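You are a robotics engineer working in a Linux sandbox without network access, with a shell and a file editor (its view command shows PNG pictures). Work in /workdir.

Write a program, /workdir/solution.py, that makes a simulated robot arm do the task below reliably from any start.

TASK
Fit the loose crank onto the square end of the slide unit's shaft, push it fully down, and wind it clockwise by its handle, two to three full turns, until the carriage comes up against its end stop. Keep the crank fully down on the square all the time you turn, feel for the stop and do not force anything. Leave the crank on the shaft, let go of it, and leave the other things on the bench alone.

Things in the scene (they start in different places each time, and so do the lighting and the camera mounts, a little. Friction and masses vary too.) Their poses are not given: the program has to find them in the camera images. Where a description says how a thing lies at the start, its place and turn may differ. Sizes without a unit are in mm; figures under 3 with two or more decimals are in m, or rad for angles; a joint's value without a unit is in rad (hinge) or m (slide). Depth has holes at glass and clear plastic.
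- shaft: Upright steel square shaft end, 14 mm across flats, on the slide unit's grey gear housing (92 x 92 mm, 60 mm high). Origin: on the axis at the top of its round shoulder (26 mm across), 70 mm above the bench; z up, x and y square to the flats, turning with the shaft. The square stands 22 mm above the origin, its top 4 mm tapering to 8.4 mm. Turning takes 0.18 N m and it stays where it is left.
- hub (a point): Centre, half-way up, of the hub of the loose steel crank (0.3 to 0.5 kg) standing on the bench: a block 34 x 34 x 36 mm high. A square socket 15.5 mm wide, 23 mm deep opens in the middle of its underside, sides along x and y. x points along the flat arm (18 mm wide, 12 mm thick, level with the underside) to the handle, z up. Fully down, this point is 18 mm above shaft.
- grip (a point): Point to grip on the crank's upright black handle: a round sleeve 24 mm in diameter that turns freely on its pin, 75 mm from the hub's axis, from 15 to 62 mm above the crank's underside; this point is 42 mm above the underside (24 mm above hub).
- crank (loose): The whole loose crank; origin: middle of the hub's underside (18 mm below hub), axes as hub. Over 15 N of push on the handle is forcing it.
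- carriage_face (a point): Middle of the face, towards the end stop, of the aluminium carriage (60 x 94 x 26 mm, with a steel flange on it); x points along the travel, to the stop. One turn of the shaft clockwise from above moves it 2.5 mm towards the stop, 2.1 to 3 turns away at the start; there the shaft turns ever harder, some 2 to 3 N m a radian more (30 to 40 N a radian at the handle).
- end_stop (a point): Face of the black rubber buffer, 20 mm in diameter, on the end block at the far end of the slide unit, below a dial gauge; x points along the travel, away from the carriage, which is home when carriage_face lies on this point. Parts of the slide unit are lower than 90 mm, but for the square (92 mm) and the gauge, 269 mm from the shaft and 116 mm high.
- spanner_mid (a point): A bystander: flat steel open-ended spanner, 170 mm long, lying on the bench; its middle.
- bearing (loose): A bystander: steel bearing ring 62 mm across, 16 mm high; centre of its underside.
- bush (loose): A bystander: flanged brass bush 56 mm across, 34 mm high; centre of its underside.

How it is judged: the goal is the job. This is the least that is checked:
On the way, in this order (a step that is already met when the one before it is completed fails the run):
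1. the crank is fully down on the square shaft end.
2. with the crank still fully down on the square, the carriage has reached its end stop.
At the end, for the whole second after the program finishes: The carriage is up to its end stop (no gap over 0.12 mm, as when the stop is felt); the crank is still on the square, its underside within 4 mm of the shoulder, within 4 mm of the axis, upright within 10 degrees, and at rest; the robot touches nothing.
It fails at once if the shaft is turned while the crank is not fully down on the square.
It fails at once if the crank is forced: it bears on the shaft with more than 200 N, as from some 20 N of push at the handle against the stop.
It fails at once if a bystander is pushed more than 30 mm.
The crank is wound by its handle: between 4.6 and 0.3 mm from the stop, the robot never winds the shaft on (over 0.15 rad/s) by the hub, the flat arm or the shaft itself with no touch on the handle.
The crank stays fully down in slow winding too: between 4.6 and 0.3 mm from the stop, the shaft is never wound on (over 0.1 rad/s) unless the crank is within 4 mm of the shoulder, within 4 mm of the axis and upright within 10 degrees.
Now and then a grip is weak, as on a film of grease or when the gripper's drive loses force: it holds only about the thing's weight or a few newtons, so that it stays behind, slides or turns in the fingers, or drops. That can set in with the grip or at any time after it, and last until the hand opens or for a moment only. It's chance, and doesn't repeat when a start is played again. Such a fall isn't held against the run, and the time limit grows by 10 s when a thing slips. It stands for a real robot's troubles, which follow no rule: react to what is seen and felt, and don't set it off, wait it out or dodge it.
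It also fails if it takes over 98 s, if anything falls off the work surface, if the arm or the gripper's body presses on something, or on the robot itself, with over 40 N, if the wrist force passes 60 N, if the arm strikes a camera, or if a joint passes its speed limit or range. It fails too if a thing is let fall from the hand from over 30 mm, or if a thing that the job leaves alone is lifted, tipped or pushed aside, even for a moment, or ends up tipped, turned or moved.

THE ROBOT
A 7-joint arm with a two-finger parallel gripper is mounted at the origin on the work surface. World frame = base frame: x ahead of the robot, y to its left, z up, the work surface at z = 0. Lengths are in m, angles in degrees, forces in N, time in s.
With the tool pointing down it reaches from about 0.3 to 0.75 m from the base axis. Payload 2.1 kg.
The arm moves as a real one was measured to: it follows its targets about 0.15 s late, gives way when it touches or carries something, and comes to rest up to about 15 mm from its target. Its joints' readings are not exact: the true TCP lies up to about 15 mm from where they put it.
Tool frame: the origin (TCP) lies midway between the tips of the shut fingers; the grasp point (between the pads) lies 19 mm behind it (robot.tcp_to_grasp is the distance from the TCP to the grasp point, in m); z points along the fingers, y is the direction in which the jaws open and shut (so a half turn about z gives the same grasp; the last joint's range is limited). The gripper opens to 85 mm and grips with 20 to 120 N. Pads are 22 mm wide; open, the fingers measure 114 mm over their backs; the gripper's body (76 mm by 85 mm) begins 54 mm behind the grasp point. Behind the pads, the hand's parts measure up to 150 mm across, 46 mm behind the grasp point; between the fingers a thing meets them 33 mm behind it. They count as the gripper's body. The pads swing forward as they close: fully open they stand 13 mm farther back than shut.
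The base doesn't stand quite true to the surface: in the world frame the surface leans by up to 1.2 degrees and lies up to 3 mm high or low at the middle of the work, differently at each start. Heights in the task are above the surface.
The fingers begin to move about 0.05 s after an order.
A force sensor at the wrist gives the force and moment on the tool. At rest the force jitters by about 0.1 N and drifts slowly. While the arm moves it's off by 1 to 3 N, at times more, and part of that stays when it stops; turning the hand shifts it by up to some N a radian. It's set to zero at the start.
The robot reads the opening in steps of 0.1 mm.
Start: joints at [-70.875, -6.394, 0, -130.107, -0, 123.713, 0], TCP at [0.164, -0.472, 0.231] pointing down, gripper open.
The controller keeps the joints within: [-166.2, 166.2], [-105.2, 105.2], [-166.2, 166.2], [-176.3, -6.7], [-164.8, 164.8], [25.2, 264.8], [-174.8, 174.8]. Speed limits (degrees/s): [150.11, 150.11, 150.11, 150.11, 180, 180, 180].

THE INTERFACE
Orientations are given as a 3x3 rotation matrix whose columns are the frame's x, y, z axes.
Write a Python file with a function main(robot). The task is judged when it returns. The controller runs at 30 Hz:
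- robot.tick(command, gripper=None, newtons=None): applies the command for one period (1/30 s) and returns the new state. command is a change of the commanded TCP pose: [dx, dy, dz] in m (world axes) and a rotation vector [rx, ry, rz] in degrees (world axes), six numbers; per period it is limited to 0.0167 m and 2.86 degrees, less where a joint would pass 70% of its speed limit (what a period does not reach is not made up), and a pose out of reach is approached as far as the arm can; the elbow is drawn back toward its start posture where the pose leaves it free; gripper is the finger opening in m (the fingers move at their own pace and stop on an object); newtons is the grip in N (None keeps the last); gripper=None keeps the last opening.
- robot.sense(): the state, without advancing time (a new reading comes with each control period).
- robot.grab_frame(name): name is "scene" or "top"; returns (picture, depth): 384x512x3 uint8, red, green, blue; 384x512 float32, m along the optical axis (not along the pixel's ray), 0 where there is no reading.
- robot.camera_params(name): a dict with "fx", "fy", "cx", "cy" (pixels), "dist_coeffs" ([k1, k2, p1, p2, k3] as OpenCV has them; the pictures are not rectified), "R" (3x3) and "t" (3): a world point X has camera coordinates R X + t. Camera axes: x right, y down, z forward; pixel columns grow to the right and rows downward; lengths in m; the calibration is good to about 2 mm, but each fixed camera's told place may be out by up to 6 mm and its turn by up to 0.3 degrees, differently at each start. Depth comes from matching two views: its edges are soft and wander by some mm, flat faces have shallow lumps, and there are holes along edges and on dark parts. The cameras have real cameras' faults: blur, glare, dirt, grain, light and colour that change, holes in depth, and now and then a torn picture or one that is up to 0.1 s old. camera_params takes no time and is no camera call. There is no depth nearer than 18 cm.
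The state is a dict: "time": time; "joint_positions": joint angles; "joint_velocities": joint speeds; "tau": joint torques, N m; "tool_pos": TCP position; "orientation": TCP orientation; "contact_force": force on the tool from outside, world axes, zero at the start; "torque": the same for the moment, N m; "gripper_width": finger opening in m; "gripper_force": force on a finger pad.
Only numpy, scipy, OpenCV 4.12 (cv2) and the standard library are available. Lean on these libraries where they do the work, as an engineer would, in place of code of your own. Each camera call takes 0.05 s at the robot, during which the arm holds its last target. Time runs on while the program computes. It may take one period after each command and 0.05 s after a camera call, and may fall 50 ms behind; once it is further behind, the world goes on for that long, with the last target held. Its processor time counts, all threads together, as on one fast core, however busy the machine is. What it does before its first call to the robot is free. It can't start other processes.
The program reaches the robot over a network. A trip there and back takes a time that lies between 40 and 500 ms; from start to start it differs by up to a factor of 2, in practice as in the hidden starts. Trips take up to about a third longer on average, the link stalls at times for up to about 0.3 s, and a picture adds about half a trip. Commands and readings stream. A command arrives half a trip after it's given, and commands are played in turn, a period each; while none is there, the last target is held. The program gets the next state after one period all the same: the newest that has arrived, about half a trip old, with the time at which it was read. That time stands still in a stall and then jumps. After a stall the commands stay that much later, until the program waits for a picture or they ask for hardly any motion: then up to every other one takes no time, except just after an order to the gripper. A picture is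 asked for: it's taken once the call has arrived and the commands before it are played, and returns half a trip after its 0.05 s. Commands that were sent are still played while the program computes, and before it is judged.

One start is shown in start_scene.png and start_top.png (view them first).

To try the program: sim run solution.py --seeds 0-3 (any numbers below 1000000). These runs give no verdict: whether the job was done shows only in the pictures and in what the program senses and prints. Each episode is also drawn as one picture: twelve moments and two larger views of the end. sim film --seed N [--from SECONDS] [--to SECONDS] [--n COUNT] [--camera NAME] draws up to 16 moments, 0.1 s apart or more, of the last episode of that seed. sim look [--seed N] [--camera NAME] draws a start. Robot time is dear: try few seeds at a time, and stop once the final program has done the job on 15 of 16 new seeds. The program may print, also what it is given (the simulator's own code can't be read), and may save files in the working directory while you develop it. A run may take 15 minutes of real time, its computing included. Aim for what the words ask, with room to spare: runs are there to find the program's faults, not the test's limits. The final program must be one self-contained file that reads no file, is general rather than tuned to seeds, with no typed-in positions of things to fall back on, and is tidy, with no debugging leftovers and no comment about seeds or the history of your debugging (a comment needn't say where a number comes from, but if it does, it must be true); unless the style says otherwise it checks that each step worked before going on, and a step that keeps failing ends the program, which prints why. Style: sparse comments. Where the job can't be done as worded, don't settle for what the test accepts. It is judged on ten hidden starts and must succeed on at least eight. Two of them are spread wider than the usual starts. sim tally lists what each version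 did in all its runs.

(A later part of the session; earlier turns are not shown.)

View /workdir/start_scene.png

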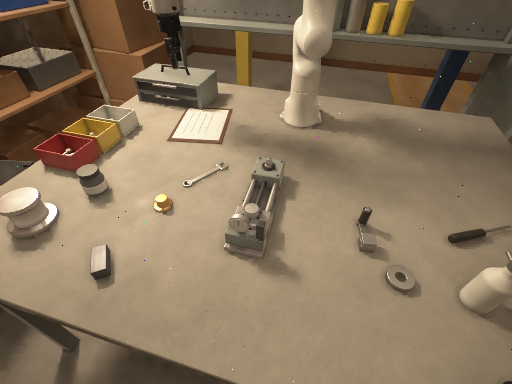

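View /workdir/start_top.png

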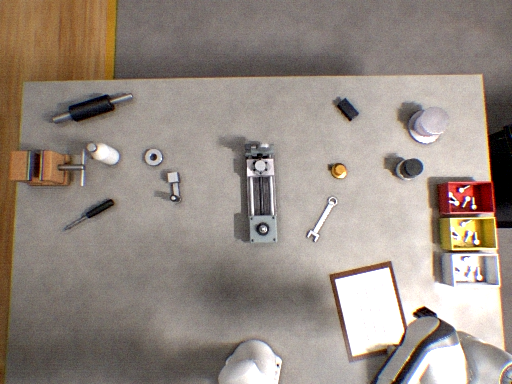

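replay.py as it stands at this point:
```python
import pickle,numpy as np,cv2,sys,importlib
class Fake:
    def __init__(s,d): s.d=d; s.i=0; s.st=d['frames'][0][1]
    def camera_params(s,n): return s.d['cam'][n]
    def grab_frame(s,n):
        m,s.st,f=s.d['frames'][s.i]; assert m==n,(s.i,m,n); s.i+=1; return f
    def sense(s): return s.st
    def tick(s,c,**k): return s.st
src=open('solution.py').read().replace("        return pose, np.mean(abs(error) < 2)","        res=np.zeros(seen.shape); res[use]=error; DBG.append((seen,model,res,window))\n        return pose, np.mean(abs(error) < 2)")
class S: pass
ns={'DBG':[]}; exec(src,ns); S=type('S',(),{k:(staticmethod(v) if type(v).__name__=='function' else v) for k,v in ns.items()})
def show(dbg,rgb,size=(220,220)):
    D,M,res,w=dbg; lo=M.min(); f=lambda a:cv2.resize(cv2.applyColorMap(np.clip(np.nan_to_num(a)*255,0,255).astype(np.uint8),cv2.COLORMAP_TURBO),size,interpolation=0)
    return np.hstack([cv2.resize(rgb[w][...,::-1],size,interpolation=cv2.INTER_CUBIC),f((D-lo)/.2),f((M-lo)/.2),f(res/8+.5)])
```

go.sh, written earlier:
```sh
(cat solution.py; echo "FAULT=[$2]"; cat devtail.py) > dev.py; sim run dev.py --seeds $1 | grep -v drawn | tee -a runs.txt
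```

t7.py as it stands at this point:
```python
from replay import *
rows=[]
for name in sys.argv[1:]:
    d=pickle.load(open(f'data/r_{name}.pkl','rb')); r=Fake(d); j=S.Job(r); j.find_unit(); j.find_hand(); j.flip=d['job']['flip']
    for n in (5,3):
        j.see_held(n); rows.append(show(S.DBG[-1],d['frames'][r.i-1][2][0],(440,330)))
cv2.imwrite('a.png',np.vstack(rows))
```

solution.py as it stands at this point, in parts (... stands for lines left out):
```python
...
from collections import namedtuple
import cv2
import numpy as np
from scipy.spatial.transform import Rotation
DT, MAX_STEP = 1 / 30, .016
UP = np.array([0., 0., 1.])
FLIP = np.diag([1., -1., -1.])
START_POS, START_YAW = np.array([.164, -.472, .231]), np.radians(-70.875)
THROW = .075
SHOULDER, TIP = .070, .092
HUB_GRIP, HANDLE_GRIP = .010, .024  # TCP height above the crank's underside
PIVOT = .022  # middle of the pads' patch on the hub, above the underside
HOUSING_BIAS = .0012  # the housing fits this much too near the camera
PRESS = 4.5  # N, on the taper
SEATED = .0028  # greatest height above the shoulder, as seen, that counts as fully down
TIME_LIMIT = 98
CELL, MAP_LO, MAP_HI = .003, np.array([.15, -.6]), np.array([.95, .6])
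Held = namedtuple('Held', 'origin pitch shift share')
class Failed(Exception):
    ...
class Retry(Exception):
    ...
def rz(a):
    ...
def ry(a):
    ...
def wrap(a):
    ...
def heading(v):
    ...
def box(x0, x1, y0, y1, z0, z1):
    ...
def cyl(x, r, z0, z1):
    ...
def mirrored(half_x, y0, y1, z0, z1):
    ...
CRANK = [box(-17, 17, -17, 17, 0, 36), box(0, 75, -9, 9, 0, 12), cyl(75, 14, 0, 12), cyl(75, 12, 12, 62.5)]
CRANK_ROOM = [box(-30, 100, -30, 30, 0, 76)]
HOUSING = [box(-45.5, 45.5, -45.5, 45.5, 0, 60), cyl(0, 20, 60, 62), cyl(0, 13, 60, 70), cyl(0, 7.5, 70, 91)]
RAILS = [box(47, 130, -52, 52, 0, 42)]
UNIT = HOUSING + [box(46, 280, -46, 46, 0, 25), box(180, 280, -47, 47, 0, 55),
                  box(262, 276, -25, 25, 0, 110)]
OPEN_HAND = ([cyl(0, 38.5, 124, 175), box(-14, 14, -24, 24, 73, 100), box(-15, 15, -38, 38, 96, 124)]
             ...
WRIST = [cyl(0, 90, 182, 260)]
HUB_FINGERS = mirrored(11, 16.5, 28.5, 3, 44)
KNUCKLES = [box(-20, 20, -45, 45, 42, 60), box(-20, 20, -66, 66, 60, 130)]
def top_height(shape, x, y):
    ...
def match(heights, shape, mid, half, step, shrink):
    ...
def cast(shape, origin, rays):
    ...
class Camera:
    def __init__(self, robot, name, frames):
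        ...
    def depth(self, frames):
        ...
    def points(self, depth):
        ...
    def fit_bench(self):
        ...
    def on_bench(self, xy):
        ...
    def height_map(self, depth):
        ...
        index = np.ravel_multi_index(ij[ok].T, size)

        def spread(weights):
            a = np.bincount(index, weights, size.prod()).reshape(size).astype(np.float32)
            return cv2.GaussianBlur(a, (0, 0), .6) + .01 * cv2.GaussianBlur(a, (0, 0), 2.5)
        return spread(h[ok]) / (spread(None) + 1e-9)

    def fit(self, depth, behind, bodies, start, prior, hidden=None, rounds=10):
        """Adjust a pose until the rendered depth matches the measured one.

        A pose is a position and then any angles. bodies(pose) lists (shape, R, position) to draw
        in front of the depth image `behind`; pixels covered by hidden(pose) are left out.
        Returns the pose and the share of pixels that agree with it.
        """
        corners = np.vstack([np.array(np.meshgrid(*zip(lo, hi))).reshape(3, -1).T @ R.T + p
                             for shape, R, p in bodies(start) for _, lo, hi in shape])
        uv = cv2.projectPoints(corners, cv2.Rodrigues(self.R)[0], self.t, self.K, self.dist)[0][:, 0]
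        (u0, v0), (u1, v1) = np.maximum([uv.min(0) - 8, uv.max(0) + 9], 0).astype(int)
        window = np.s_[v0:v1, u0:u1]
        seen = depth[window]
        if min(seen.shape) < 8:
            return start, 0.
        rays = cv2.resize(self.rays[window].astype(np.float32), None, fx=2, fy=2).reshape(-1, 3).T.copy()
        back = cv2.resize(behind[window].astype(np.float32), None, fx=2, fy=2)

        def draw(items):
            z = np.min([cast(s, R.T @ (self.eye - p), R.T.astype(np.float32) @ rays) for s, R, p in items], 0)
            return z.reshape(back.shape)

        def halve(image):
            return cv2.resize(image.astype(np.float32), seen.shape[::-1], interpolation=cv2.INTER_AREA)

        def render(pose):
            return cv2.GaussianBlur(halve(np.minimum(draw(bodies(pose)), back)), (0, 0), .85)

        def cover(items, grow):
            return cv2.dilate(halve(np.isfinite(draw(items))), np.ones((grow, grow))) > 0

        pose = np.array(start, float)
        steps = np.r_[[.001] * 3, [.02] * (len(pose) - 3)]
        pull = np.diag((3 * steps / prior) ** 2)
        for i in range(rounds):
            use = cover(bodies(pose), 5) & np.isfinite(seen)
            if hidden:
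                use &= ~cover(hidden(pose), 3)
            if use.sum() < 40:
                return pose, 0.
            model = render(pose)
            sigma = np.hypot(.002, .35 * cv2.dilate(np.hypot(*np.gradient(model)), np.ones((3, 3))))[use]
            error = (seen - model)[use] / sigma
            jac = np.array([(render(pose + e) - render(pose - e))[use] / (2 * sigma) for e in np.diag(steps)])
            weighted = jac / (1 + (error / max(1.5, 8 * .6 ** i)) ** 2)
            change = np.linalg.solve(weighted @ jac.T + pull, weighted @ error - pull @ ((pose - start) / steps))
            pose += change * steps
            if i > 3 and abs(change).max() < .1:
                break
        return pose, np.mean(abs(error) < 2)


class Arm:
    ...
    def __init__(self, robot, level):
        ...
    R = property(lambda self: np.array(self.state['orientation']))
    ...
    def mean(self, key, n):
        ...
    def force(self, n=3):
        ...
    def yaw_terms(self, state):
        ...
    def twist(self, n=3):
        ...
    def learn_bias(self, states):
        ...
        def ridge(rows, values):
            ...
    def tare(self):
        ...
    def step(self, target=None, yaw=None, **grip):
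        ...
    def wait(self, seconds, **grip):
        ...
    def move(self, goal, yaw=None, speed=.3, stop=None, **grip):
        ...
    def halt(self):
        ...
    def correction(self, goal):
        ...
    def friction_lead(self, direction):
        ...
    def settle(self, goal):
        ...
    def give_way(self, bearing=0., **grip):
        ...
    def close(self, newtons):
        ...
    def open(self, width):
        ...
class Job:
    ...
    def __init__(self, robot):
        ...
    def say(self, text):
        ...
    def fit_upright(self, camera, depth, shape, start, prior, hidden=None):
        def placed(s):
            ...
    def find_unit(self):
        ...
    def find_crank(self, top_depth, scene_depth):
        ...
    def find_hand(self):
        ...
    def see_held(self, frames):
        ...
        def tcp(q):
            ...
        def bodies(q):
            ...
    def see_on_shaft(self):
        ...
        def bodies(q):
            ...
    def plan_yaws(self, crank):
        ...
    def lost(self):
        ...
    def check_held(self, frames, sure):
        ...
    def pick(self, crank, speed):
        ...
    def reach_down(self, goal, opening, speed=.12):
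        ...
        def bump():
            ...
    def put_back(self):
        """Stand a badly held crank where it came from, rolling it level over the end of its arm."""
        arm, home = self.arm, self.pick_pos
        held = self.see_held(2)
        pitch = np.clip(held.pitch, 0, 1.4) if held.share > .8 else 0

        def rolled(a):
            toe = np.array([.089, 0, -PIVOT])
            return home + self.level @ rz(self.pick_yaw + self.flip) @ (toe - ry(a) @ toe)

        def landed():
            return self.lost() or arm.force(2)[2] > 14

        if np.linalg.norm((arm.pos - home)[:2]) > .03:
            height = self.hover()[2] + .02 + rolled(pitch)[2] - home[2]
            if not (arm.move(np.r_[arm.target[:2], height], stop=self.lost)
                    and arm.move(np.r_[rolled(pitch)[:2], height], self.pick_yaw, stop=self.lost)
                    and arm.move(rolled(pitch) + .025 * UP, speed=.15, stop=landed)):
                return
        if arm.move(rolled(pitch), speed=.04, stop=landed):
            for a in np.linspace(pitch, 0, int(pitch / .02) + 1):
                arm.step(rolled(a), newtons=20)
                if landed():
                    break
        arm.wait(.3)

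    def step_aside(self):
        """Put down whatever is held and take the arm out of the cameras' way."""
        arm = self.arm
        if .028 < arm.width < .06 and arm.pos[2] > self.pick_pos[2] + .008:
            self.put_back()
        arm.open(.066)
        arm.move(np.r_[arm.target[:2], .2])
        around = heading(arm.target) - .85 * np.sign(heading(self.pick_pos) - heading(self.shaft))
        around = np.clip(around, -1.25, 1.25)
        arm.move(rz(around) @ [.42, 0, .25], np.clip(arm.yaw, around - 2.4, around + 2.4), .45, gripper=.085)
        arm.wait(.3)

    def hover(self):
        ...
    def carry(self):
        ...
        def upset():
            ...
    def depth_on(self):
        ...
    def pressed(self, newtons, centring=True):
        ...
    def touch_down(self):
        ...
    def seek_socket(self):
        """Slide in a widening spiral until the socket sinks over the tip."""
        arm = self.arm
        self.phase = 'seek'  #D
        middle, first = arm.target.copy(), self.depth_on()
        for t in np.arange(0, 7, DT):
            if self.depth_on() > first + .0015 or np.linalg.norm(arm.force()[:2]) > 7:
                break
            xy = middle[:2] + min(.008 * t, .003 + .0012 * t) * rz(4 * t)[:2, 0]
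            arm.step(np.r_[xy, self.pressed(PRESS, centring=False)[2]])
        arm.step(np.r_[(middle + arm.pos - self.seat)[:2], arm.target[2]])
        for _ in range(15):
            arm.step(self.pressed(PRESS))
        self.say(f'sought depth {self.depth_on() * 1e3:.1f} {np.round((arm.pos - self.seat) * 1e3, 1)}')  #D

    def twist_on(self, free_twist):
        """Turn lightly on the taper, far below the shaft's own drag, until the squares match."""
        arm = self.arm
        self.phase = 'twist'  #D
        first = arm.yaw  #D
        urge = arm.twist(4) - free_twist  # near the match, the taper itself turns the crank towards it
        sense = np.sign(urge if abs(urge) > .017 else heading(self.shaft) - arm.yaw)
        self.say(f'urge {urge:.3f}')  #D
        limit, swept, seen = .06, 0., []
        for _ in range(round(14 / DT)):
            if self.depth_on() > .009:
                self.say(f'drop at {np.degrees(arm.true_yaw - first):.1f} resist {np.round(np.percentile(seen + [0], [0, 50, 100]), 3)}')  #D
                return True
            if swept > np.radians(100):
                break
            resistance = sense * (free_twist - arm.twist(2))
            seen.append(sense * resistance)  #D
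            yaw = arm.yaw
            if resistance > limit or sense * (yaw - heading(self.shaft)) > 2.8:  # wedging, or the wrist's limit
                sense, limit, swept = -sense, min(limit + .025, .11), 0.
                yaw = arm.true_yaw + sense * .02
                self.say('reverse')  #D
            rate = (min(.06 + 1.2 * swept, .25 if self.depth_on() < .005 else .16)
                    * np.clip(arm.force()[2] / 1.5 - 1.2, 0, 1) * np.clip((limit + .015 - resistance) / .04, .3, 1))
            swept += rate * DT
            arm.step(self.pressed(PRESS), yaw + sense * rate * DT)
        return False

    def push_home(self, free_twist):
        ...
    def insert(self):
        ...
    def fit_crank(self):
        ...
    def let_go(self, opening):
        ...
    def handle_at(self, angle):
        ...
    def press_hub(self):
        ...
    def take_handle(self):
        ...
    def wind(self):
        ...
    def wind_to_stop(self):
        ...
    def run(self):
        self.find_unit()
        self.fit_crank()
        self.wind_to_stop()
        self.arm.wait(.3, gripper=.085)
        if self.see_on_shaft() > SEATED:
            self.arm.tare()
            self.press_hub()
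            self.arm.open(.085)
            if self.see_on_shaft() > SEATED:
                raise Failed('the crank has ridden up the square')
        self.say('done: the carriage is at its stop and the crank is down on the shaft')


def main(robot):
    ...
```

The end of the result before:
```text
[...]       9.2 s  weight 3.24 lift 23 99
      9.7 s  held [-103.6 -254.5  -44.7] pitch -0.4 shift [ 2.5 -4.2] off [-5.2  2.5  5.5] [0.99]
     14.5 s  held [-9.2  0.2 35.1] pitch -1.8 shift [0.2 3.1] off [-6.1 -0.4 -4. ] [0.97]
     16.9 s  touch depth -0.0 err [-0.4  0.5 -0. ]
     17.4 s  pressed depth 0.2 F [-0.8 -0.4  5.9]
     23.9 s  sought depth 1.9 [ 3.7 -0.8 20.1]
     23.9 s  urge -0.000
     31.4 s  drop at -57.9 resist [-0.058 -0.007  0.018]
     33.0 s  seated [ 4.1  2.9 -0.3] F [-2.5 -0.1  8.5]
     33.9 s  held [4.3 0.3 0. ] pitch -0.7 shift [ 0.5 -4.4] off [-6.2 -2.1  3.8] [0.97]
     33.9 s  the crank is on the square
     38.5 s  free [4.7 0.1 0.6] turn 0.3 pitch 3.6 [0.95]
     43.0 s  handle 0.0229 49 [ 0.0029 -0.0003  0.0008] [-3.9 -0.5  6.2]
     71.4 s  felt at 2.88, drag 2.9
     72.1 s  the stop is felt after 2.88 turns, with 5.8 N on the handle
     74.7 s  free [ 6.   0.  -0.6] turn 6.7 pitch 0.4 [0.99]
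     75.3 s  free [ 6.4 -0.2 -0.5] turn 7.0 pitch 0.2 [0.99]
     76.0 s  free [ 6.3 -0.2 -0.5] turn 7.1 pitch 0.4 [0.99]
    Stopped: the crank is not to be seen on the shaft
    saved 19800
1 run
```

```bash
cd /workdir; python3 - <<'E'
s=open('solution.py').read()
def rep(a,b):
    global s
    assert s.count(a)==1,(s.count(a),a); s=s.replace(a,b)
rep("""            xy = middle[:2] + min(.008 * t, .003 + .0012 * t) * rz(4 * t)[:2, 0]
""","""            xy = middle[:2] + min(2 * t, 1) * (np.array([.006, .003]) + .001 * t) * rz(4 * t)[:2, 0]
""")
rep("""        held = self.see_held(2)
        pitch""","""        arm.wait(.3)
        held = self.see_held(2)
        pitch""")
rep("raise Failed('the crank has ridden up the square')\n        self.say('done: the carriage is at its stop and the crank is down on the shaft')","raise Failed('the crank has ridden up the square')\n        self.say('done: the carriage is at its stop and the crank is seen fully down on the shaft')")
open('solution.py','w').write(s)
E
cp solution.py source.py; grep -v '#D$' source.py > solution.py; sed -n '1,60p;215,800p' solution.py; awk 'length>120' solution.py; python3 -m pyflakes solution.py
```

```text
"""Fit the crank on the slide unit's shaft and wind the carriage up to its end stop."""
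from collections import namedtuple

import cv2
import numpy as np
from scipy.spatial.transform import Rotation

DT, MAX_STEP = 1 / 30, .016
UP = np.array([0., 0., 1.])
FLIP = np.diag([1., -1., -1.])
START_POS, START_YAW = np.array([.164, -.472, .231]), np.radians(-70.875)
THROW = .075
SHOULDER, TIP = .070, .092
HUB_GRIP, HANDLE_GRIP = .010, .024  # TCP height above the crank's underside
PIVOT = .022  # middle of the pads' patch on the hub, above the underside
HOUSING_BIAS = .0012  # the housing fits this much too near the camera
PRESS = 4.5  # N, on the taper
SEATED = .0028  # greatest height above the shoulder, as seen, that counts as fully down
TIME_LIMIT = 98
CELL, MAP_LO, MAP_HI = .003, np.array([.15, -.6]), np.array([.95, .6])

Held = namedtuple('Held', 'origin pitch shift share')


class Failed(Exception):
    """The job cannot go on."""


class Retry(Exception):
    """A step went wrong in a way that a fresh grip may cure."""


def rz(a):
    return Rotation.from_rotvec([0, 0, a]).as_matrix()


def ry(a):
    return Rotation.from_rotvec([0, a, 0]).as_matrix()


def wrap(a):
    return (a + np.pi) % (2 * np.pi) - np.pi


def heading(v):
    return np.arctan2(v[1], v[0])


def box(x0, x1, y0, y1, z0, z1):
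    return 'box', np.array([x0, min(y0, y1), z0]) / 1e3, np.array([x1, max(y0, y1), z1]) / 1e3


def cyl(x, r, z0, z1):
    return 'cyl', np.array([x - r, -r, z0]) / 1e3, np.array([x + r, r, z1]) / 1e3


def mirrored(half_x, y0, y1, z0, z1):
    return [box(-half_x, half_x, s * y0, s * y1, z0, z1) for s in (1, -1)]


        pull = np.diag((3 * steps / prior) ** 2)
        for i in range(rounds):
            use = cover(bodies(pose), 5) & np.isfinite(seen)
            if hidden:
                use &= ~cover(hidden(pose), 3)
            if use.sum() < 40:
                return pose, 0.
            model = render(pose)
            sigma = np.hypot(.002, .35 * cv2.dilate(np.hypot(*np.gradient(model)), np.ones((3, 3))))[use]
            error = (seen - model)[use] / sigma
            jac = np.array([(render(pose + e) - render(pose - e))[use] / (2 * sigma) for e in np.diag(steps)])
            weighted = jac / (1 + (error / max(1.5, 8 * .6 ** i)) ** 2)
            change = np.linalg.solve(weighted @ jac.T + pull, weighted @ error - pull @ ((pose - start) / steps))
            pose += change * steps
            if i > 3 and abs(change).max() < .1:
                break
        return pose, np.mean(abs(error) < 2)


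class Arm:
    """Keeps the commanded pose and takes the sensor's offset out of the force."""

    def __init__(self, robot, level):
        self.robot, self.level = robot, level
        self.state = robot.sense()
        self.target, self.yaw, self.lean = START_POS.copy(), START_YAW, np.zeros(3)
        self.target_R = rz(START_YAW) @ FLIP
        self.first_R = self.R
        self.bias, self.zero, self.twist_bias = np.zeros(3), np.zeros(3), np.zeros(2)
        self.recent, self.free = [self.state], []

    pos = property(lambda self: np.array(self.state['tool_pos']))
    R = property(lambda self: np.array(self.state['orientation']))
    time = property(lambda self: self.state['time'])
    width = property(lambda self: self.state['gripper_width'])
    true_yaw = property(lambda self: self.yaw + wrap(heading(self.R[:, 0]) - self.yaw))

    def mean(self, key, n):
        return np.mean([s[key] for s in self.recent[-n:]], 0)

    def force(self, n=3):
        return self.mean('contact_force', n) - (self.R - self.first_R) @ self.bias - self.zero

    def yaw_terms(self, state):
        turned = heading(state['orientation'][:, 0]) - START_YAW
        return np.array([np.sin(turned), 1 - np.cos(turned)])

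    def twist(self, n=3):
        """Moment about the fingers' own axis, positive anticlockwise from above."""
        return -self.mean('torque', n) @ self.R[:, 2] - self.yaw_terms(self.state) @ self.twist_bias

    def learn_bias(self, states):
        """Fit the offsets that come with turning the hand, from readings taken out of contact."""
        self.free += states

        def ridge(rows, values):
            return np.linalg.solve(rows.T @ rows + .02 * np.eye(2), rows.T @ values)

        self.bias[:2] = ridge(np.vstack([(s['orientation'] - self.first_R)[:2, :2] for s in self.free]),
                              np.hstack([s['contact_force'][:2] for s in self.free]))
        self.twist_bias = ridge(np.array([self.yaw_terms(s) for s in self.free]),
                                np.array([-s['torque'] @ s['orientation'][:, 2] for s in self.free]))

    def tare(self):
        self.wait(.2)
        self.zero = self.zero + self.force(6)

    def step(self, target=None, yaw=None, **grip):
        shift = np.zeros(3) if target is None else target - self.target
        shift *= MAX_STEP / max(np.linalg.norm(shift), MAX_STEP)
        self.yaw = self.yaw if yaw is None else yaw
        R = Rotation.from_rotvec(self.lean).as_matrix() @ self.level @ rz(self.yaw) @ FLIP
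        turn = Rotation.from_matrix(R @ self.target_R.T).as_rotvec(degrees=True)
        self.state = self.robot.tick(np.r_[shift, turn], **grip)
        self.target, self.target_R = self.target + shift, R
        self.recent.append(self.state)

    def wait(self, seconds, **grip):
        for _ in range(round(seconds / DT)):
            self.step(**grip)

    def move(self, goal, yaw=None, speed=.3, stop=None, **grip):
        """Smooth move, swinging round the base; False if stop() cut it short."""
        start, end = (np.array([np.hypot(p[0], p[1]), heading(p), p[2], a])
                      for p, a in ((self.target, self.yaw), (goal, self.yaw if yaw is None else yaw)))
        out, swing, rise, turn = end - start
        length = np.linalg.norm([out, swing * max(start[0], end[0]), rise])
        seconds = max(1.5 * length / speed, np.sqrt(6 * length), 1.1 * abs(turn), .9 * abs(turn - swing), .15)
        for u in np.linspace(0, 1, int(seconds / DT) + 2)[1:]:
            s = u * u * (3 - 2 * u)
            radius, around, height, a = start + s * (end - start)
            self.lean = self.lean * (1 - s)
            self.step(rz(around) @ [radius, 0, height], a, **grip)
            if stop and stop():
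                self.halt()
                return False
        return True

    def halt(self):
        """Draw the target back to where the arm is."""
        here = self.pos
        while np.linalg.norm(here - self.target) > 1e-6:
            self.step(here)

    def correction(self, goal):
        """Change of target for one period that works the TCP to a goal against the joints' friction."""
        base, old = rz(heading(self.pos)), self.recent[-5]
        velocity = base.T @ (self.pos - old['tool_pos']) / max(self.time - old['time'], .1)
        error = base.T @ (goal - self.pos) - [.2, 0, 0] * velocity
        return DT * base @ ([2.2, 1.2, 1.2] * error + np.clip([3, .8, 1.5] * error, -.003, .003))

    def friction_lead(self, direction):
        """Shift and lean of the target that carry the joints' dry friction for a level motion."""
        base = rz(heading(self.pos))
        outward, around, _ = np.tanh(base.T @ direction / .12)
        return np.array([[.004 * outward, .002 * around, -.0015 * outward], [0, .012 * outward, 0]]) @ base.T

    def settle(self, goal):
        self.wait(.3)
        for _ in range(round(1.2 / DT)):
            if np.linalg.norm(goal - self.pos) < .002:
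                break
            self.step(self.target + self.correction(goal))

    def give_way(self, bearing=0., **grip):
        self.step(self.target + DT * np.clip(.002 * (self.force() - bearing * UP), -.015, .015), **grip)

    def close(self, newtons):
        for _ in range(round(1.3 / DT)):
            self.step(gripper=0., newtons=newtons)
            if self.mean('gripper_force', 4) > .9 * newtons:
                break

    def open(self, width):
        for _ in range(45):
            self.step(gripper=width)
            if self.width > width - .004:
                break


class Job:
    """Things are placed in the scene camera's frame; `offset` is that frame less the arm's readings."""

    def __init__(self, robot):
        self.top, self.scene = Camera(robot, 'top', 3), Camera(robot, 'scene', 5)
        self.level = self.scene.level
        self.up = self.level[:, 2]
        self.arm = Arm(robot, self.level)
        self.behind = np.where(np.isfinite(self.scene.first), self.scene.first, self.scene.bench)
        self.offset = np.zeros(3)
        self.pick_pos = START_POS
        self.drag = []

    def say(self, text):
        print(f'{self.arm.time:5.1f} s  {text}')

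    # Looking

    def fit_upright(self, camera, depth, shape, start, prior, hidden=None):
        def placed(s):
            return lambda q: [(s, camera.level @ rz(q[3]), q[:3])]
        return camera.fit(depth, camera.bench, placed(shape), start, prior, hidden and placed(hidden))

    def find_unit(self):
        top, scene, loose = self.top, self.scene, [.02, .02, .01, .3]
        for _ in range(3):
            misfit, x, y, yaw = match(top.height_map(top.first), UNIT, .117, (.185, .065), 6, 3)
            above, _ = self.fit_upright(top, top.first, HOUSING, np.r_[top.on_bench([x, y]), yaw], loose, RAILS)
            unit, share = self.fit_upright(scene, scene.first, HOUSING, np.r_[scene.on_bench(above), above[3]],
                                           loose, RAILS)
            if misfit < .45 and share > .7:
                break
            top.first, scene.first = top.depth(3), scene.depth(5)
        else:
            raise Failed('the slide unit was not found')
        self.top_to_scene = unit[:2] - above[:2]
        self.shaft = unit[:3] + SHOULDER * self.up - HOUSING_BIAS * rz(heading(scene.eye - unit[:3]))[:, 0]

    def find_crank(self, top_depth, scene_depth):
        top, scene = self.top, self.scene
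        misfit, x, y, yaw = match(top.height_map(top_depth), CRANK, .035, (.066, .03), 10, 2)
        above, share = self.fit_upright(top, top_depth, CRANK, np.r_[top.on_bench([x, y]), yaw],
                                        [.02, .02, .005, .3])
        if misfit > .45 or share < .75:
            raise Retry('no crank is to be seen standing on the bench')
        guess = np.r_[scene.on_bench(above[:2] + self.top_to_scene), above[3]]
        pose, share = self.fit_upright(scene, scene_depth, CRANK, guess, [.004, .004, .002, .04])
        pose = pose if share > .75 else guess
        R = rz(pose[3])
        room = cast(CRANK_ROOM, R.T @ (scene.eye - pose[:3]), (scene.rays @ R).reshape(-1, 3).T)
        self.behind = np.where(np.isfinite(room).reshape(self.behind.shape), scene.bench, self.behind)
        return pose

    def find_hand(self):
        arm = self.arm
        for _ in range(3):
            depth = self.scene.depth(2)
            arm.step()
            R = arm.R @ FLIP
            pose, share = self.scene.fit(depth, self.behind, lambda q: [(OPEN_HAND, R, q)], arm.pos + self.offset,
                                         [.03] * 3, lambda q: [(WRIST, R, q)], rounds=14)
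            if share > .6 and np.linalg.norm(pose - arm.pos) < .035:
                self.offset = pose - arm.pos
                return
        raise Failed('the hand was not found in the picture')

    def see_held(self, frames):
        """The crank in the fingers: its origin, pitch (handle down), shift in the grip, and the fit's share."""
        arm = self.arm
        depth = self.scene.depth(frames)
        arm.step()
        R = arm.R @ FLIP @ rz(self.flip)

        def tcp(q):
            return q[:3] - R @ [q[4] / 20, 0, q[5] / 20 + PIVOT - HUB_GRIP]

        def bodies(q):
            pitched = R @ ry(q[3])
            return [(CRANK, pitched, q[:3] - PIVOT * pitched[:, 2]), (HUB_FINGERS, R, tcp(q))]

        pivot, fits = arm.pos + self.offset + (PIVOT - HUB_GRIP) * R[:, 2], []
        for pitch, rise in ((0, 0), (.25, 0), (.55, 0), (.9, 0), (1.3, 0), (0, .015), (0, -.012)):
            fits.append(self.scene.fit(depth, self.behind, bodies, np.r_[pivot + rise * UP, pitch, 0, rise * 20],
                                       [.01, .01, .01, .3, .15, .2], lambda q: [(KNUCKLES, R, tcp(q))]))
            if fits[0][1] > .93:
                break
        q, share = max(fits, key=lambda fit: fit[1])
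        held = Held(bodies(q)[0][2], q[3], q[4:] / 20, share)
        return held

    def see_on_shaft(self):
        """Update the angle of the free crank on the shaft; returns its height above the shoulder."""
        arm = self.arm

        def bodies(q):
            return [(CRANK, self.level @ rz(q[3]) @ ry(q[4]), q[:3])]

        for _ in range(3):
            depth = self.scene.depth(3)
            arm.step()
            hand, fits = [(OPEN_HAND, arm.R @ FLIP, arm.pos + self.offset)], []
            for turn in (0, .25, -.25, .5, -.5, .8, 1.1):
                fits.append(self.scene.fit(depth, self.behind, bodies, np.r_[self.shaft, self.angle + turn, .03],
                                           [.003, .003, .01, .3, .05], lambda q: hand))
                if fits[-1][1] > .95:
                    break
            q, share = max(fits, key=lambda fit: fit[1])
            if share > .8 and np.linalg.norm((q[:3] - self.shaft)[:2]) < .006:
                self.angle = q[3]
                return q[2] - self.shaft[2]
        raise Failed('the crank is not to be seen on the shaft')

    # Fitting the crank

    def plan_yaws(self, crank):
        """Hand yaws for picking and for fitting, the latter with the handle in the scene camera's view."""
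        view, plans = heading(self.scene.eye - self.shaft), []
        for flip in (0, np.pi):
            pick = heading(crank) + wrap(crank[3] + flip - heading(crank))
            for side in (1, -1):
                fit = heading(self.shaft) + wrap(view + side * np.radians(65) + flip - heading(self.shaft))
                wrist = max(abs(pick - heading(crank)), abs(fit - heading(self.shaft)))
                cost = abs(fit - pick) + .4 * abs(pick - self.arm.yaw) + 100 * max(wrist - 2.5, 0)
                cost += 4 * (np.ptp([START_YAW, pick, fit]) < .9)  # too little turn to learn the sensor's offset
                plans.append((cost, flip, pick, fit))
        return min(plans)[1:]

    def lost(self):
        return self.arm.width < .028

    def check_held(self, frames, sure):
        """With a poor view (not sure), only a clear sight of a slip counts against the grip."""
        if self.lost():
            raise Retry('the crank has left the fingers')
        held = self.see_held(frames)
        if sure and held.share < .8:
            held = self.see_held(frames)
        if sure and held.share < .8:
            raise Retry('the crank is not to be seen in the fingers')
        if held.share > .8 and (abs(held.pitch) > (.1 if sure else .2) or abs(held.shift).max() > .013):
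            raise Retry('the crank has moved in the fingers')
        return held

    def pick(self, crank, speed):
        arm = self.arm
        self.flip, self.pick_yaw, self.fit_yaw = self.plan_yaws(crank)
        since = len(arm.recent)
        arm.move(np.r_[crank[:2], .19], self.pick_yaw, speed=.45, gripper=.085)
        arm.move(crank[:3] + .10 * self.up)
        arm.wait(.45)
        arm.learn_bias(arm.recent[since:])
        self.find_hand()
        arm.tare()
        self.pick_pos = goal = crank[:3] + HUB_GRIP * self.up - self.offset
        if not self.reach_down(goal, .066, speed):
            raise Retry('the fingers met something on the way down to the hub')
        arm.close(100)
        if not .03 < arm.width < .037:
            raise Retry('the fingers did not close on the hub')
        arm.move(arm.target + .032 * self.up, speed=.1)
        arm.wait(.35)
        weight = -arm.force(5)[2]
        self.check_held(2, sure=False)
        if weight < 1.5 or arm.state['gripper_force'] < 40:
            raise Retry('the crank is not firmly held')

    def reach_down(self, goal, opening, speed=.12):
        arm = self.arm

        def bump():
            return arm.force(2)[2] > 9

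        if not (arm.move(goal + .012 * self.up, speed=speed, stop=bump, gripper=opening)
                and arm.move(goal + .002 * self.up, speed=.04, stop=bump)):
            arm.move(arm.pos + .02 * UP)
            return False
        arm.settle(goal)
        return True

    def put_back(self):
        """Stand a badly held crank where it came from, rolling it level over the end of its arm."""
        arm, home = self.arm, self.pick_pos
        arm.wait(.3)
        held = self.see_held(2)
        pitch = np.clip(held.pitch, 0, 1.4) if held.share > .8 else 0

        def rolled(a):
            toe = np.array([.089, 0, -PIVOT])
            return home + self.level @ rz(self.pick_yaw + self.flip) @ (toe - ry(a) @ toe)

        def landed():
            return self.lost() or arm.force(2)[2] > 14

        if np.linalg.norm((arm.pos - home)[:2]) > .03:
            height = self.hover()[2] + .02 + rolled(pitch)[2] - home[2]
            if not (arm.move(np.r_[arm.target[:2], height], stop=self.lost)
                    and arm.move(np.r_[rolled(pitch)[:2], height], self.pick_yaw, stop=self.lost)
                    and arm.move(rolled(pitch) + .025 * UP, speed=.15, stop=landed)):
                return
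        if arm.move(rolled(pitch), speed=.04, stop=landed):
            for a in np.linspace(pitch, 0, int(pitch / .02) + 1):
                arm.step(rolled(a), newtons=20)
                if landed():
                    break
        arm.wait(.3)

    def step_aside(self):
        """Put down whatever is held and take the arm out of the cameras' way."""
        arm = self.arm
        if .028 < arm.width < .06 and arm.pos[2] > self.pick_pos[2] + .008:
            self.put_back()
        arm.open(.066)
        arm.move(np.r_[arm.target[:2], .2])
        around = heading(arm.target) - .85 * np.sign(heading(self.pick_pos) - heading(self.shaft))
        around = np.clip(around, -1.25, 1.25)
        arm.move(rz(around) @ [.42, 0, .25], np.clip(arm.yaw, around - 2.4, around + 2.4), .45, gripper=.085)
        arm.wait(.3)

    def hover(self):
        return self.shaft + (TIP - SHOULDER + HUB_GRIP + .02) * self.up - self.offset

    def carry(self):
        arm, hover, since = self.arm, self.hover(), len(self.arm.recent)

        def upset():
            knock = np.linalg.norm(arm.mean('torque', 2) - arm.recent[-10]['torque']) > 1.2
            return knock or self.lost() or arm.state['gripper_force'] < 40

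        if not (arm.move(np.r_[arm.target[:2], hover[2] + .022], stop=upset)
                and arm.move(hover + .022 * self.up, self.fit_yaw, stop=upset)
                and arm.move(hover, speed=.08, stop=upset)):
            raise Retry('the crank slipped or met something on the way')
        arm.wait(.35)
        arm.learn_bias(arm.recent[since:])

    def depth_on(self):
        """How far the crank's underside is below the tip of the square, by the arm's readings."""
        return self.seat[2] + TIP - SHOULDER - self.arm.pos[2]

    def pressed(self, newtons, centring=True):
        """Next target for bearing down with a set force while giving way sideways."""
        if self.lost():
            raise Retry('the crank has left the fingers')
        force = self.arm.force()
        side = np.clip(.002 * force[:2], -.008, .008) * centring
        sink = .0018 * (newtons - force[2]) + .004 * (force[2] < 1.5)
        return self.arm.target + DT * np.r_[side, -np.clip(sink, -.012, .016)]

    def touch_down(self):
        arm = self.arm
        for _ in range(round(6 / DT)):
            depth = self.depth_on()
            if depth > .006 or arm.force(2)[2] > 2 or self.lost():
                break
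            on_axis = self.seat + self.up * (arm.pos - self.seat)[2]
            error = on_axis - arm.pos
            speed = .016 if depth < -.008 else .002 if depth < 0 and np.linalg.norm(error) > .0012 else .008
            arm.step(arm.target + arm.correction(on_axis) - speed * DT * UP)
        for _ in range(15):
            arm.step(self.pressed(PRESS))

    def seek_socket(self):
        """Slide in a widening spiral until the socket sinks over the tip."""
        arm = self.arm
        middle, first = arm.target.copy(), self.depth_on()
        for t in np.arange(0, 7, DT):
            if self.depth_on() > first + .0015 or np.linalg.norm(arm.force()[:2]) > 7:
                break
            xy = middle[:2] + min(2 * t, 1) * (np.array([.006, .003]) + .001 * t) * rz(4 * t)[:2, 0]
            arm.step(np.r_[xy, self.pressed(PRESS, centring=False)[2]])
        arm.step(np.r_[(middle + arm.pos - self.seat)[:2], arm.target[2]])
        for _ in range(15):
            arm.step(self.pressed(PRESS))

    def twist_on(self, free_twist):
        """Turn lightly on the taper, far below the shaft's own drag, until the squares match."""
        arm = self.arm
        urge = arm.twist(4) - free_twist  # near the match, the taper itself turns the crank towards it
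        sense = np.sign(urge if abs(urge) > .017 else heading(self.shaft) - arm.yaw)
        limit, swept, seen = .06, 0., []
        for _ in range(round(14 / DT)):
            if self.depth_on() > .009:
                return True
            if swept > np.radians(100):
                break
            resistance = sense * (free_twist - arm.twist(2))
            yaw = arm.yaw
            if resistance > limit or sense * (yaw - heading(self.shaft)) > 2.8:  # wedging, or the wrist's limit
                sense, limit, swept = -sense, min(limit + .025, .11), 0.
                yaw = arm.true_yaw + sense * .02
            rate = (min(.06 + 1.2 * swept, .25 if self.depth_on() < .005 else .16)
                    * np.clip(arm.force()[2] / 1.5 - 1.2, 0, 1) * np.clip((limit + .015 - resistance) / .04, .3, 1))
            swept += rate * DT
            arm.step(self.pressed(PRESS), yaw + sense * rate * DT)
        return False

    def push_home(self, free_twist):
        arm = self.arm
        for _ in range(round(5 / DT)):
            arm.step(self.pressed(9), arm.yaw + DT * np.clip(1.2 * (arm.twist() - free_twist), -.12, .12))
            resting = arm.recent[-10]['tool_pos'][2] - arm.pos[2] < .0003 and arm.force(6)[2] > 7.5
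            if resting and self.depth_on() > .019 or self.depth_on() > .027:
                break

    def insert(self):
        arm = self.arm
        for attempt in range(3):
            held = self.check_held(4, sure=True)
            arm.tare()
            free_twist = arm.twist(6)
            self.seat = arm.pos + self.shaft - held.origin
            self.touch_down()
            if self.depth_on() < (.002 if attempt == 0 else .0035):
                self.seek_socket()
            if self.twist_on(free_twist):
                self.push_home(free_twist)
                held = self.see_held(3)
                if held.share > .75 and np.linalg.norm(held.origin - self.shaft) < .01:
                    self.angle = arm.true_yaw + self.flip
                    centre = arm.pos + held.shift[0] * rz(self.angle)[:, 0]
                    self.axis = np.r_[centre[:2], (self.shaft - self.offset)[2]]
                    return
            self.say('the crank did not go on; lifting it off')
            arm.move(np.r_[arm.target[:2], self.hover()[2] + .01], speed=.06)
            arm.move(self.hover() + .008 * self.up, self.fit_yaw)
            arm.move(self.hover(), speed=.05)
            arm.wait(.35)
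        raise Retry('the crank would not go on the square')

    def fit_crank(self):
        depths = self.top.first, self.scene.first
        for attempt in range(4):
            try:
                self.pick(self.find_crank(*depths), speed=.05 if attempt else .12)
                self.carry()
                self.insert()
                self.say('the crank is on the square')
                return
            except Retry as why:
                self.say(why)
                reason = why
            self.step_aside()
            depths = self.top.depth(3), self.scene.depth(3)
        raise Failed(reason)

    # Winding

    def let_go(self, opening):
        """Take the load off, open, and rise clear of the handle."""
        arm = self.arm
        for _ in range(15):
            arm.give_way(1)
        arm.step(np.r_[arm.target[:2], max(arm.target[2], arm.pos[2])])
        arm.open(opening)
        arm.move(np.r_[arm.target[:2], self.axis[2] + .1], speed=.2)

    def handle_at(self, angle):
        return self.axis + self.level @ (THROW * rz(angle)[:, 0] + HANDLE_GRIP * UP)

    def press_hub(self):
        """Push a crank that sits high down with the shut fingers, behind the axis against its sag."""
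        arm = self.arm
        top = self.axis + .036 * self.up - .006 * rz(self.angle)[:, 0]
        arm.move(top + .064 * self.up)
        arm.move(top + .022 * self.up, speed=.08, gripper=0., newtons=40)
        for _ in range(round(4 / DT)):
            arm.step(arm.target - DT * UP * min(.002 * (10 - arm.force()[2]), .012))
            if arm.force(12)[2] > 8.5:
                break
        arm.move(top + .064 * self.up, speed=.2)

    def take_handle(self):
        """Grip with the jaws along the crank's arm, which takes out its sag on the square."""
        arm = self.arm
        ahead = heading(self.axis)
        yaw = ahead + wrap(2 * (self.angle + np.pi / 2 - ahead)) / 2
        arm.move(self.handle_at(self.angle) + .076 * self.up, yaw, gripper=.085)
        arm.wait(.3)
        height = self.see_on_shaft()
        arm.tare()
        if height > SEATED:
            self.press_hub()
            raise Retry('the crank was not fully down and has been pressed')
        goal = self.handle_at(self.angle) + .0015 * rz(self.angle)[:, 0]
        arm.move(goal + .06 * self.up, gripper=.052)
        if not self.reach_down(goal, .052):
            raise Retry('the fingers met something on the way down to the handle')
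        for width in np.arange(.034, .0215, -.011 * DT):
            arm.give_way(gripper=width, newtons=20)
        for _ in range(8):
            arm.give_way(1)
        arm.close(50)
        if not .021 < arm.width < .026:
            raise Retry('the fingers did not close on the handle')

    def wind(self):
        """Lead the handle round, giving way radially and bearing down a little, until the stop is felt."""
        arm, level = self.arm, self.level
        centre, height = self.axis + HANDLE_GRIP * self.up, arm.pos @ self.up
        aim = self.angle
        trim = level.T @ (arm.pos - self.handle_at(aim)) - .002 * rz(heading(centre))[:, 0]
        speed, moving, lead, felt_at, firm = 0., 0., np.zeros(3), None, 0
        while firm < 8:
            place = level.T @ (arm.pos - centre)
            if arm.width < .02 or arm.state['gripper_force'] < 20:
                raise Retry('the handle is no longer firmly held')
            self.angle += wrap(heading(place) - self.angle)
            if abs(np.hypot(*place[:2]) - THROW) > .008 or abs(arm.pos @ self.up - height) > .007:
                raise Retry('the handle has moved in the fingers')
            turns = (self.first_angle - self.angle) / (2 * np.pi)
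            radial, against, upward = (level @ rz(self.angle)).T @ arm.force(3)
            if .1 < turns < 1.85:
                self.drag.append(against)
            if turns > 3.3:
                raise Failed('no stop was felt in more than three turns')
            if turns < 1.85 and against > 8 or np.linalg.norm([radial, against, upward]) > 14:
                arm.halt()
                raise Retry('the crank is too hard to turn')
            extra = against - np.median(self.drag) if turns > 1.9 else 0

            if felt_at is None and extra > 2:
                felt_at, speed, aim = self.angle, 0., max(aim, min(self.angle - .08, aim + .2))
            if felt_at is None:
                hurry = 2 * np.pi * (3.05 - turns) / max(TIME_LIMIT - 4 - arm.time, 1)
                wanted = 1.1 if turns < 1.85 else np.clip(hurry, .35, .55)
                speed += np.clip(wanted - speed, -1.5 * DT, 1.5 * DT)
            else:
                speed = np.clip(.04 * (3.5 - extra), -.15, .15)
                still = np.linalg.norm(arm.pos - arm.recent[-8]['tool_pos']) < .001
                firm = firm + 1 if extra > 2.2 and still else 0
                if felt_at - self.angle > .3:
                    felt_at = None
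            aim -= speed * DT
            trim += DT * .001 * (radial * rz(aim)[:, 0] + (upward - 3) * UP)
            moving = min(moving + 2 * DT, 1)
            if felt_at is None:
                lead, arm.lean = moving * arm.friction_lead(-rz(aim + .08)[:, 1])
            arm.step(self.handle_at(aim) + level @ trim + lead)
        self.say(f'the stop is felt after {turns:.2f} turns, with {against:.1f} N on the handle')

    def wind_to_stop(self):
        self.first_angle = self.angle
        self.let_go(.06)
        for _ in range(6):
            try:
                self.take_handle()
solution.py:634:23: local variable 'seen' is assigned to but never used
```

```bash
cd /workdir; python3 - <<'E'
s=open('source.py').read()
def rep(a,b):
    global s
    assert s.count(a)==1,(s.count(a),a); s=s.replace(a,b)
def between(a,b,new):
    global s
    i=s.index(a); j=s.index(b,i); s=s[:i]+new+s[j:]
rep("def fit(self, depth, behind, bodies, start, prior, hidden=None, rounds=10):","def fit(self, depth, behind, bodies, start, prior, hidden=None, lengths=3, rounds=10):")
rep("A pose is a position and then any angles. bodies(pose) lists (shape, R, position) to draw\n        in front of the depth image `behind`; pixels covered by hidden(pose) are left out.",
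    "A pose is some lengths and then any angles; `prior` is how far each may be from `start`.\n        bodies(pose) lists (shape, R, position) to draw in front of the depth image `behind`;\n        pixels covered by hidden(pose) are left out.")
rep("np.r_[[.001] * 3, [.02] * (len(pose) - 3)]","np.r_[[.001] * lengths, [.02] * (len(pose) - lengths)]")
rep("R @ [q[4] / 20, 0, q[5] / 20 + PIVOT - HUB_GRIP]","R @ [q[3], 0, q[4] + PIVOT - HUB_GRIP]")
rep("pitched = R @ ry(q[3])","pitched = R @ ry(q[5])")
rep("""np.r_[pivot + rise * UP, pitch, 0, rise * 20],
                                       [.01, .01, .01, .3, .15, .2], lambda q: [(KNUCKLES, R, tcp(q))]))""","""np.r_[pivot + rise * UP, 0, rise, pitch],
                                       [.01, .01, .01, .0075, .01, .3], lambda q: [(KNUCKLES, R, tcp(q))], lengths=5))""")
between("        held = Held(","\n    def see_on_shaft","""        self.say(f'held {np.round((bodies(q)[0][2] - self.shaft) * 1e3, 1)} pitch {np.degrees(q[5]):.1f} shift {np.round(q[3:5] * 1e3, 1)} {np.round([f[1] for f in fits], 2)}')  #D
        return Held(bodies(q)[0][2], q[5], q[3:5], share)
""")
rep("limit, swept, seen = .06, 0., []\n","limit, swept = .06, 0.\n        seen = []  #D\n")
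rep("seen.append(sense * resistance)","seen.append(resistance)")
rep("""        for _ in range(3):
            depth = self.scene.depth(2)
""","""        for _ in range(2):
            depth = self.scene.depth(2)
""")
rep("""                self.offset = pose - arm.pos
                return
        raise Failed('the hand was not found in the picture')
""","""                self.offset = pose - arm.pos
                return True
        return False
""")
rep("""        self.find_hand()
""","""        if not self.find_hand():
            arm.move(np.r_[crank[:2], .19])
            arm.move(np.r_[(crank[:2] + self.shaft[:2]) / 2, .19])
            arm.wait(.45)
            if not self.find_hand():
                raise Failed('the hand was not found in the picture')
            arm.move(np.r_[crank[:2], .19])
            arm.move(crank[:3] + .10 * self.up)
            arm.wait(.3)
""")
rep("""                raise Failed('no stop was felt in more than three turns')
""","""                raise Failed('no stop was felt in more than three turns')
            if arm.time > TIME_LIMIT + 20:
                raise Failed('time ran out before the stop was felt')
""")
rep("Turn lightly on the taper, far below the shaft's own drag,","Turn lightly on the taper, below the shaft's own drag,")
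open('source.py','w').write(s)
E
grep -v '#D$' source.py > solution.py; python3 -m pyflakes solution.py; awk 'length>120' solution.py
sed -i 's/cat solution.py/cat source.py/' go.sh
cat > t10.py <<'E'
from replay import *
np.set_printoptions(precision=1,suppress=True,linewidth=200); rng=np.random.default_rng(0)
for name in ['37011','22413','61401','52572','53670','34250']:
    d=pickle.load(open(f'data/r_{name}.pkl','rb')); r=Fake(d); j=S.Job(r); j.find_unit(); j.find_crank(j.top.first,j.scene.first); j.find_hand(); o=j.offset.copy(); j.flip=d['job']['flip']
    out=[]
    for k in range(12):
        v=rng.normal(size=3); j.offset=o+v/np.linalg.norm(v)*.024; r.i=8
        try: ok=j.find_hand()
        except Exception: ok=False
        out.append(np.linalg.norm(j.offset-o)*1e3 if ok else -1)
    print(name,'hand',np.array(out))
    if name in('22413','34250'): continue
    j.offset=o; r.i=12; h0=j.see_held(4); out=[]
    for k in range(10):
        v=rng.normal(size=3); j.offset=o+v/np.linalg.norm(v)*.009; r.i=12; h=j.see_held(4); out.append([np.linalg.norm(h.origin-h0.origin)*1e3,np.degrees(h.pitch),abs(h.shift).max()*1e3,h.share*100])
    print(np.array(out).T)
E
python3 t10.py
```

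```text
37011 hand [0.1 0.1 0.  0.1 0.  0.  0.1 0.  0.  0.1 0.  0. ]
[[ 0.2  1.   0.6  0.1  0.1  0.1  0.1  5.7  1.   0.2]
 [79.9 79.9 79.9 79.8 79.8 79.7 79.7 81.2 78.6 79.9]
 [14.1 13.2 14.8 14.1 14.1 14.1 14.2  9.5 14.  14. ]
 [97.2 89.3 89.3 97.2 97.4 97.4 97.2 66.8 89.9 97.2]]
22413 hand [0.2 0.1 0.1 0.  0.2 0.1 0.1 0.1 0.3 0.2 0.1 0.1]
61401 hand [0.1 0.3 0.1 0.1 0.2 0.1 0.1 0.  0.1 0.  0.1 0.1]
[[ 0.1  0.1  0.2  0.2  0.2  0.   0.1  0.   0.2  0.2]
 [-1.2 -1.2 -1.1 -1.1 -1.2 -1.2 -1.3 -1.2 -1.1 -1.1]
 [ 3.5  3.1  2.9  3.5  3.   3.   3.2  3.5  3.8  3.1]
 [97.2 96.9 97.1 97.2 97.1 96.9 96.9 97.2 97.3 97.1]]
52572 hand [ 0.1  0.2  0.5  2.7  0.1  0.2  0.3  0.1  0.6 -1.   0.4  0. ]
[[ 0.1  0.1  0.1  0.1  0.2  0.1  0.1  0.1  0.2  0.1]
 [ 0.7  0.7  0.6  0.7  0.6  0.6  0.7  0.7  0.7  0.8]
 [ 2.5  2.7  2.3  2.5  2.5  2.5  2.6  2.6  3.3  2.7]
 [96.3 96.1 96.2 96.2 96.2 96.1 96.2 96.  95.1 96.1]]
53670 hand [0.2 0.8 0.2 0.3 0.3 0.2 0.1 0.2 0.2 0.5 0.1 1. ]
[[ 0.1  0.1  0.   0.1  0.1  0.1  0.   0.1  0.   0.2]
 [ 2.5  2.5  2.5  2.6  2.5  2.5  2.5  2.5  2.6  2.6]
 [ 1.1  1.2  1.1  1.2  1.   1.1  1.   1.3  1.   1.3]
 [97.8 97.5 98.1 98.1 97.8 98.2 97.8 97.3 97.8 97.5]]
34250 hand [0.1 0.1 0.  0.1 0.  0.2 0.  0.  0.1 0.1 0.  0. ]
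```

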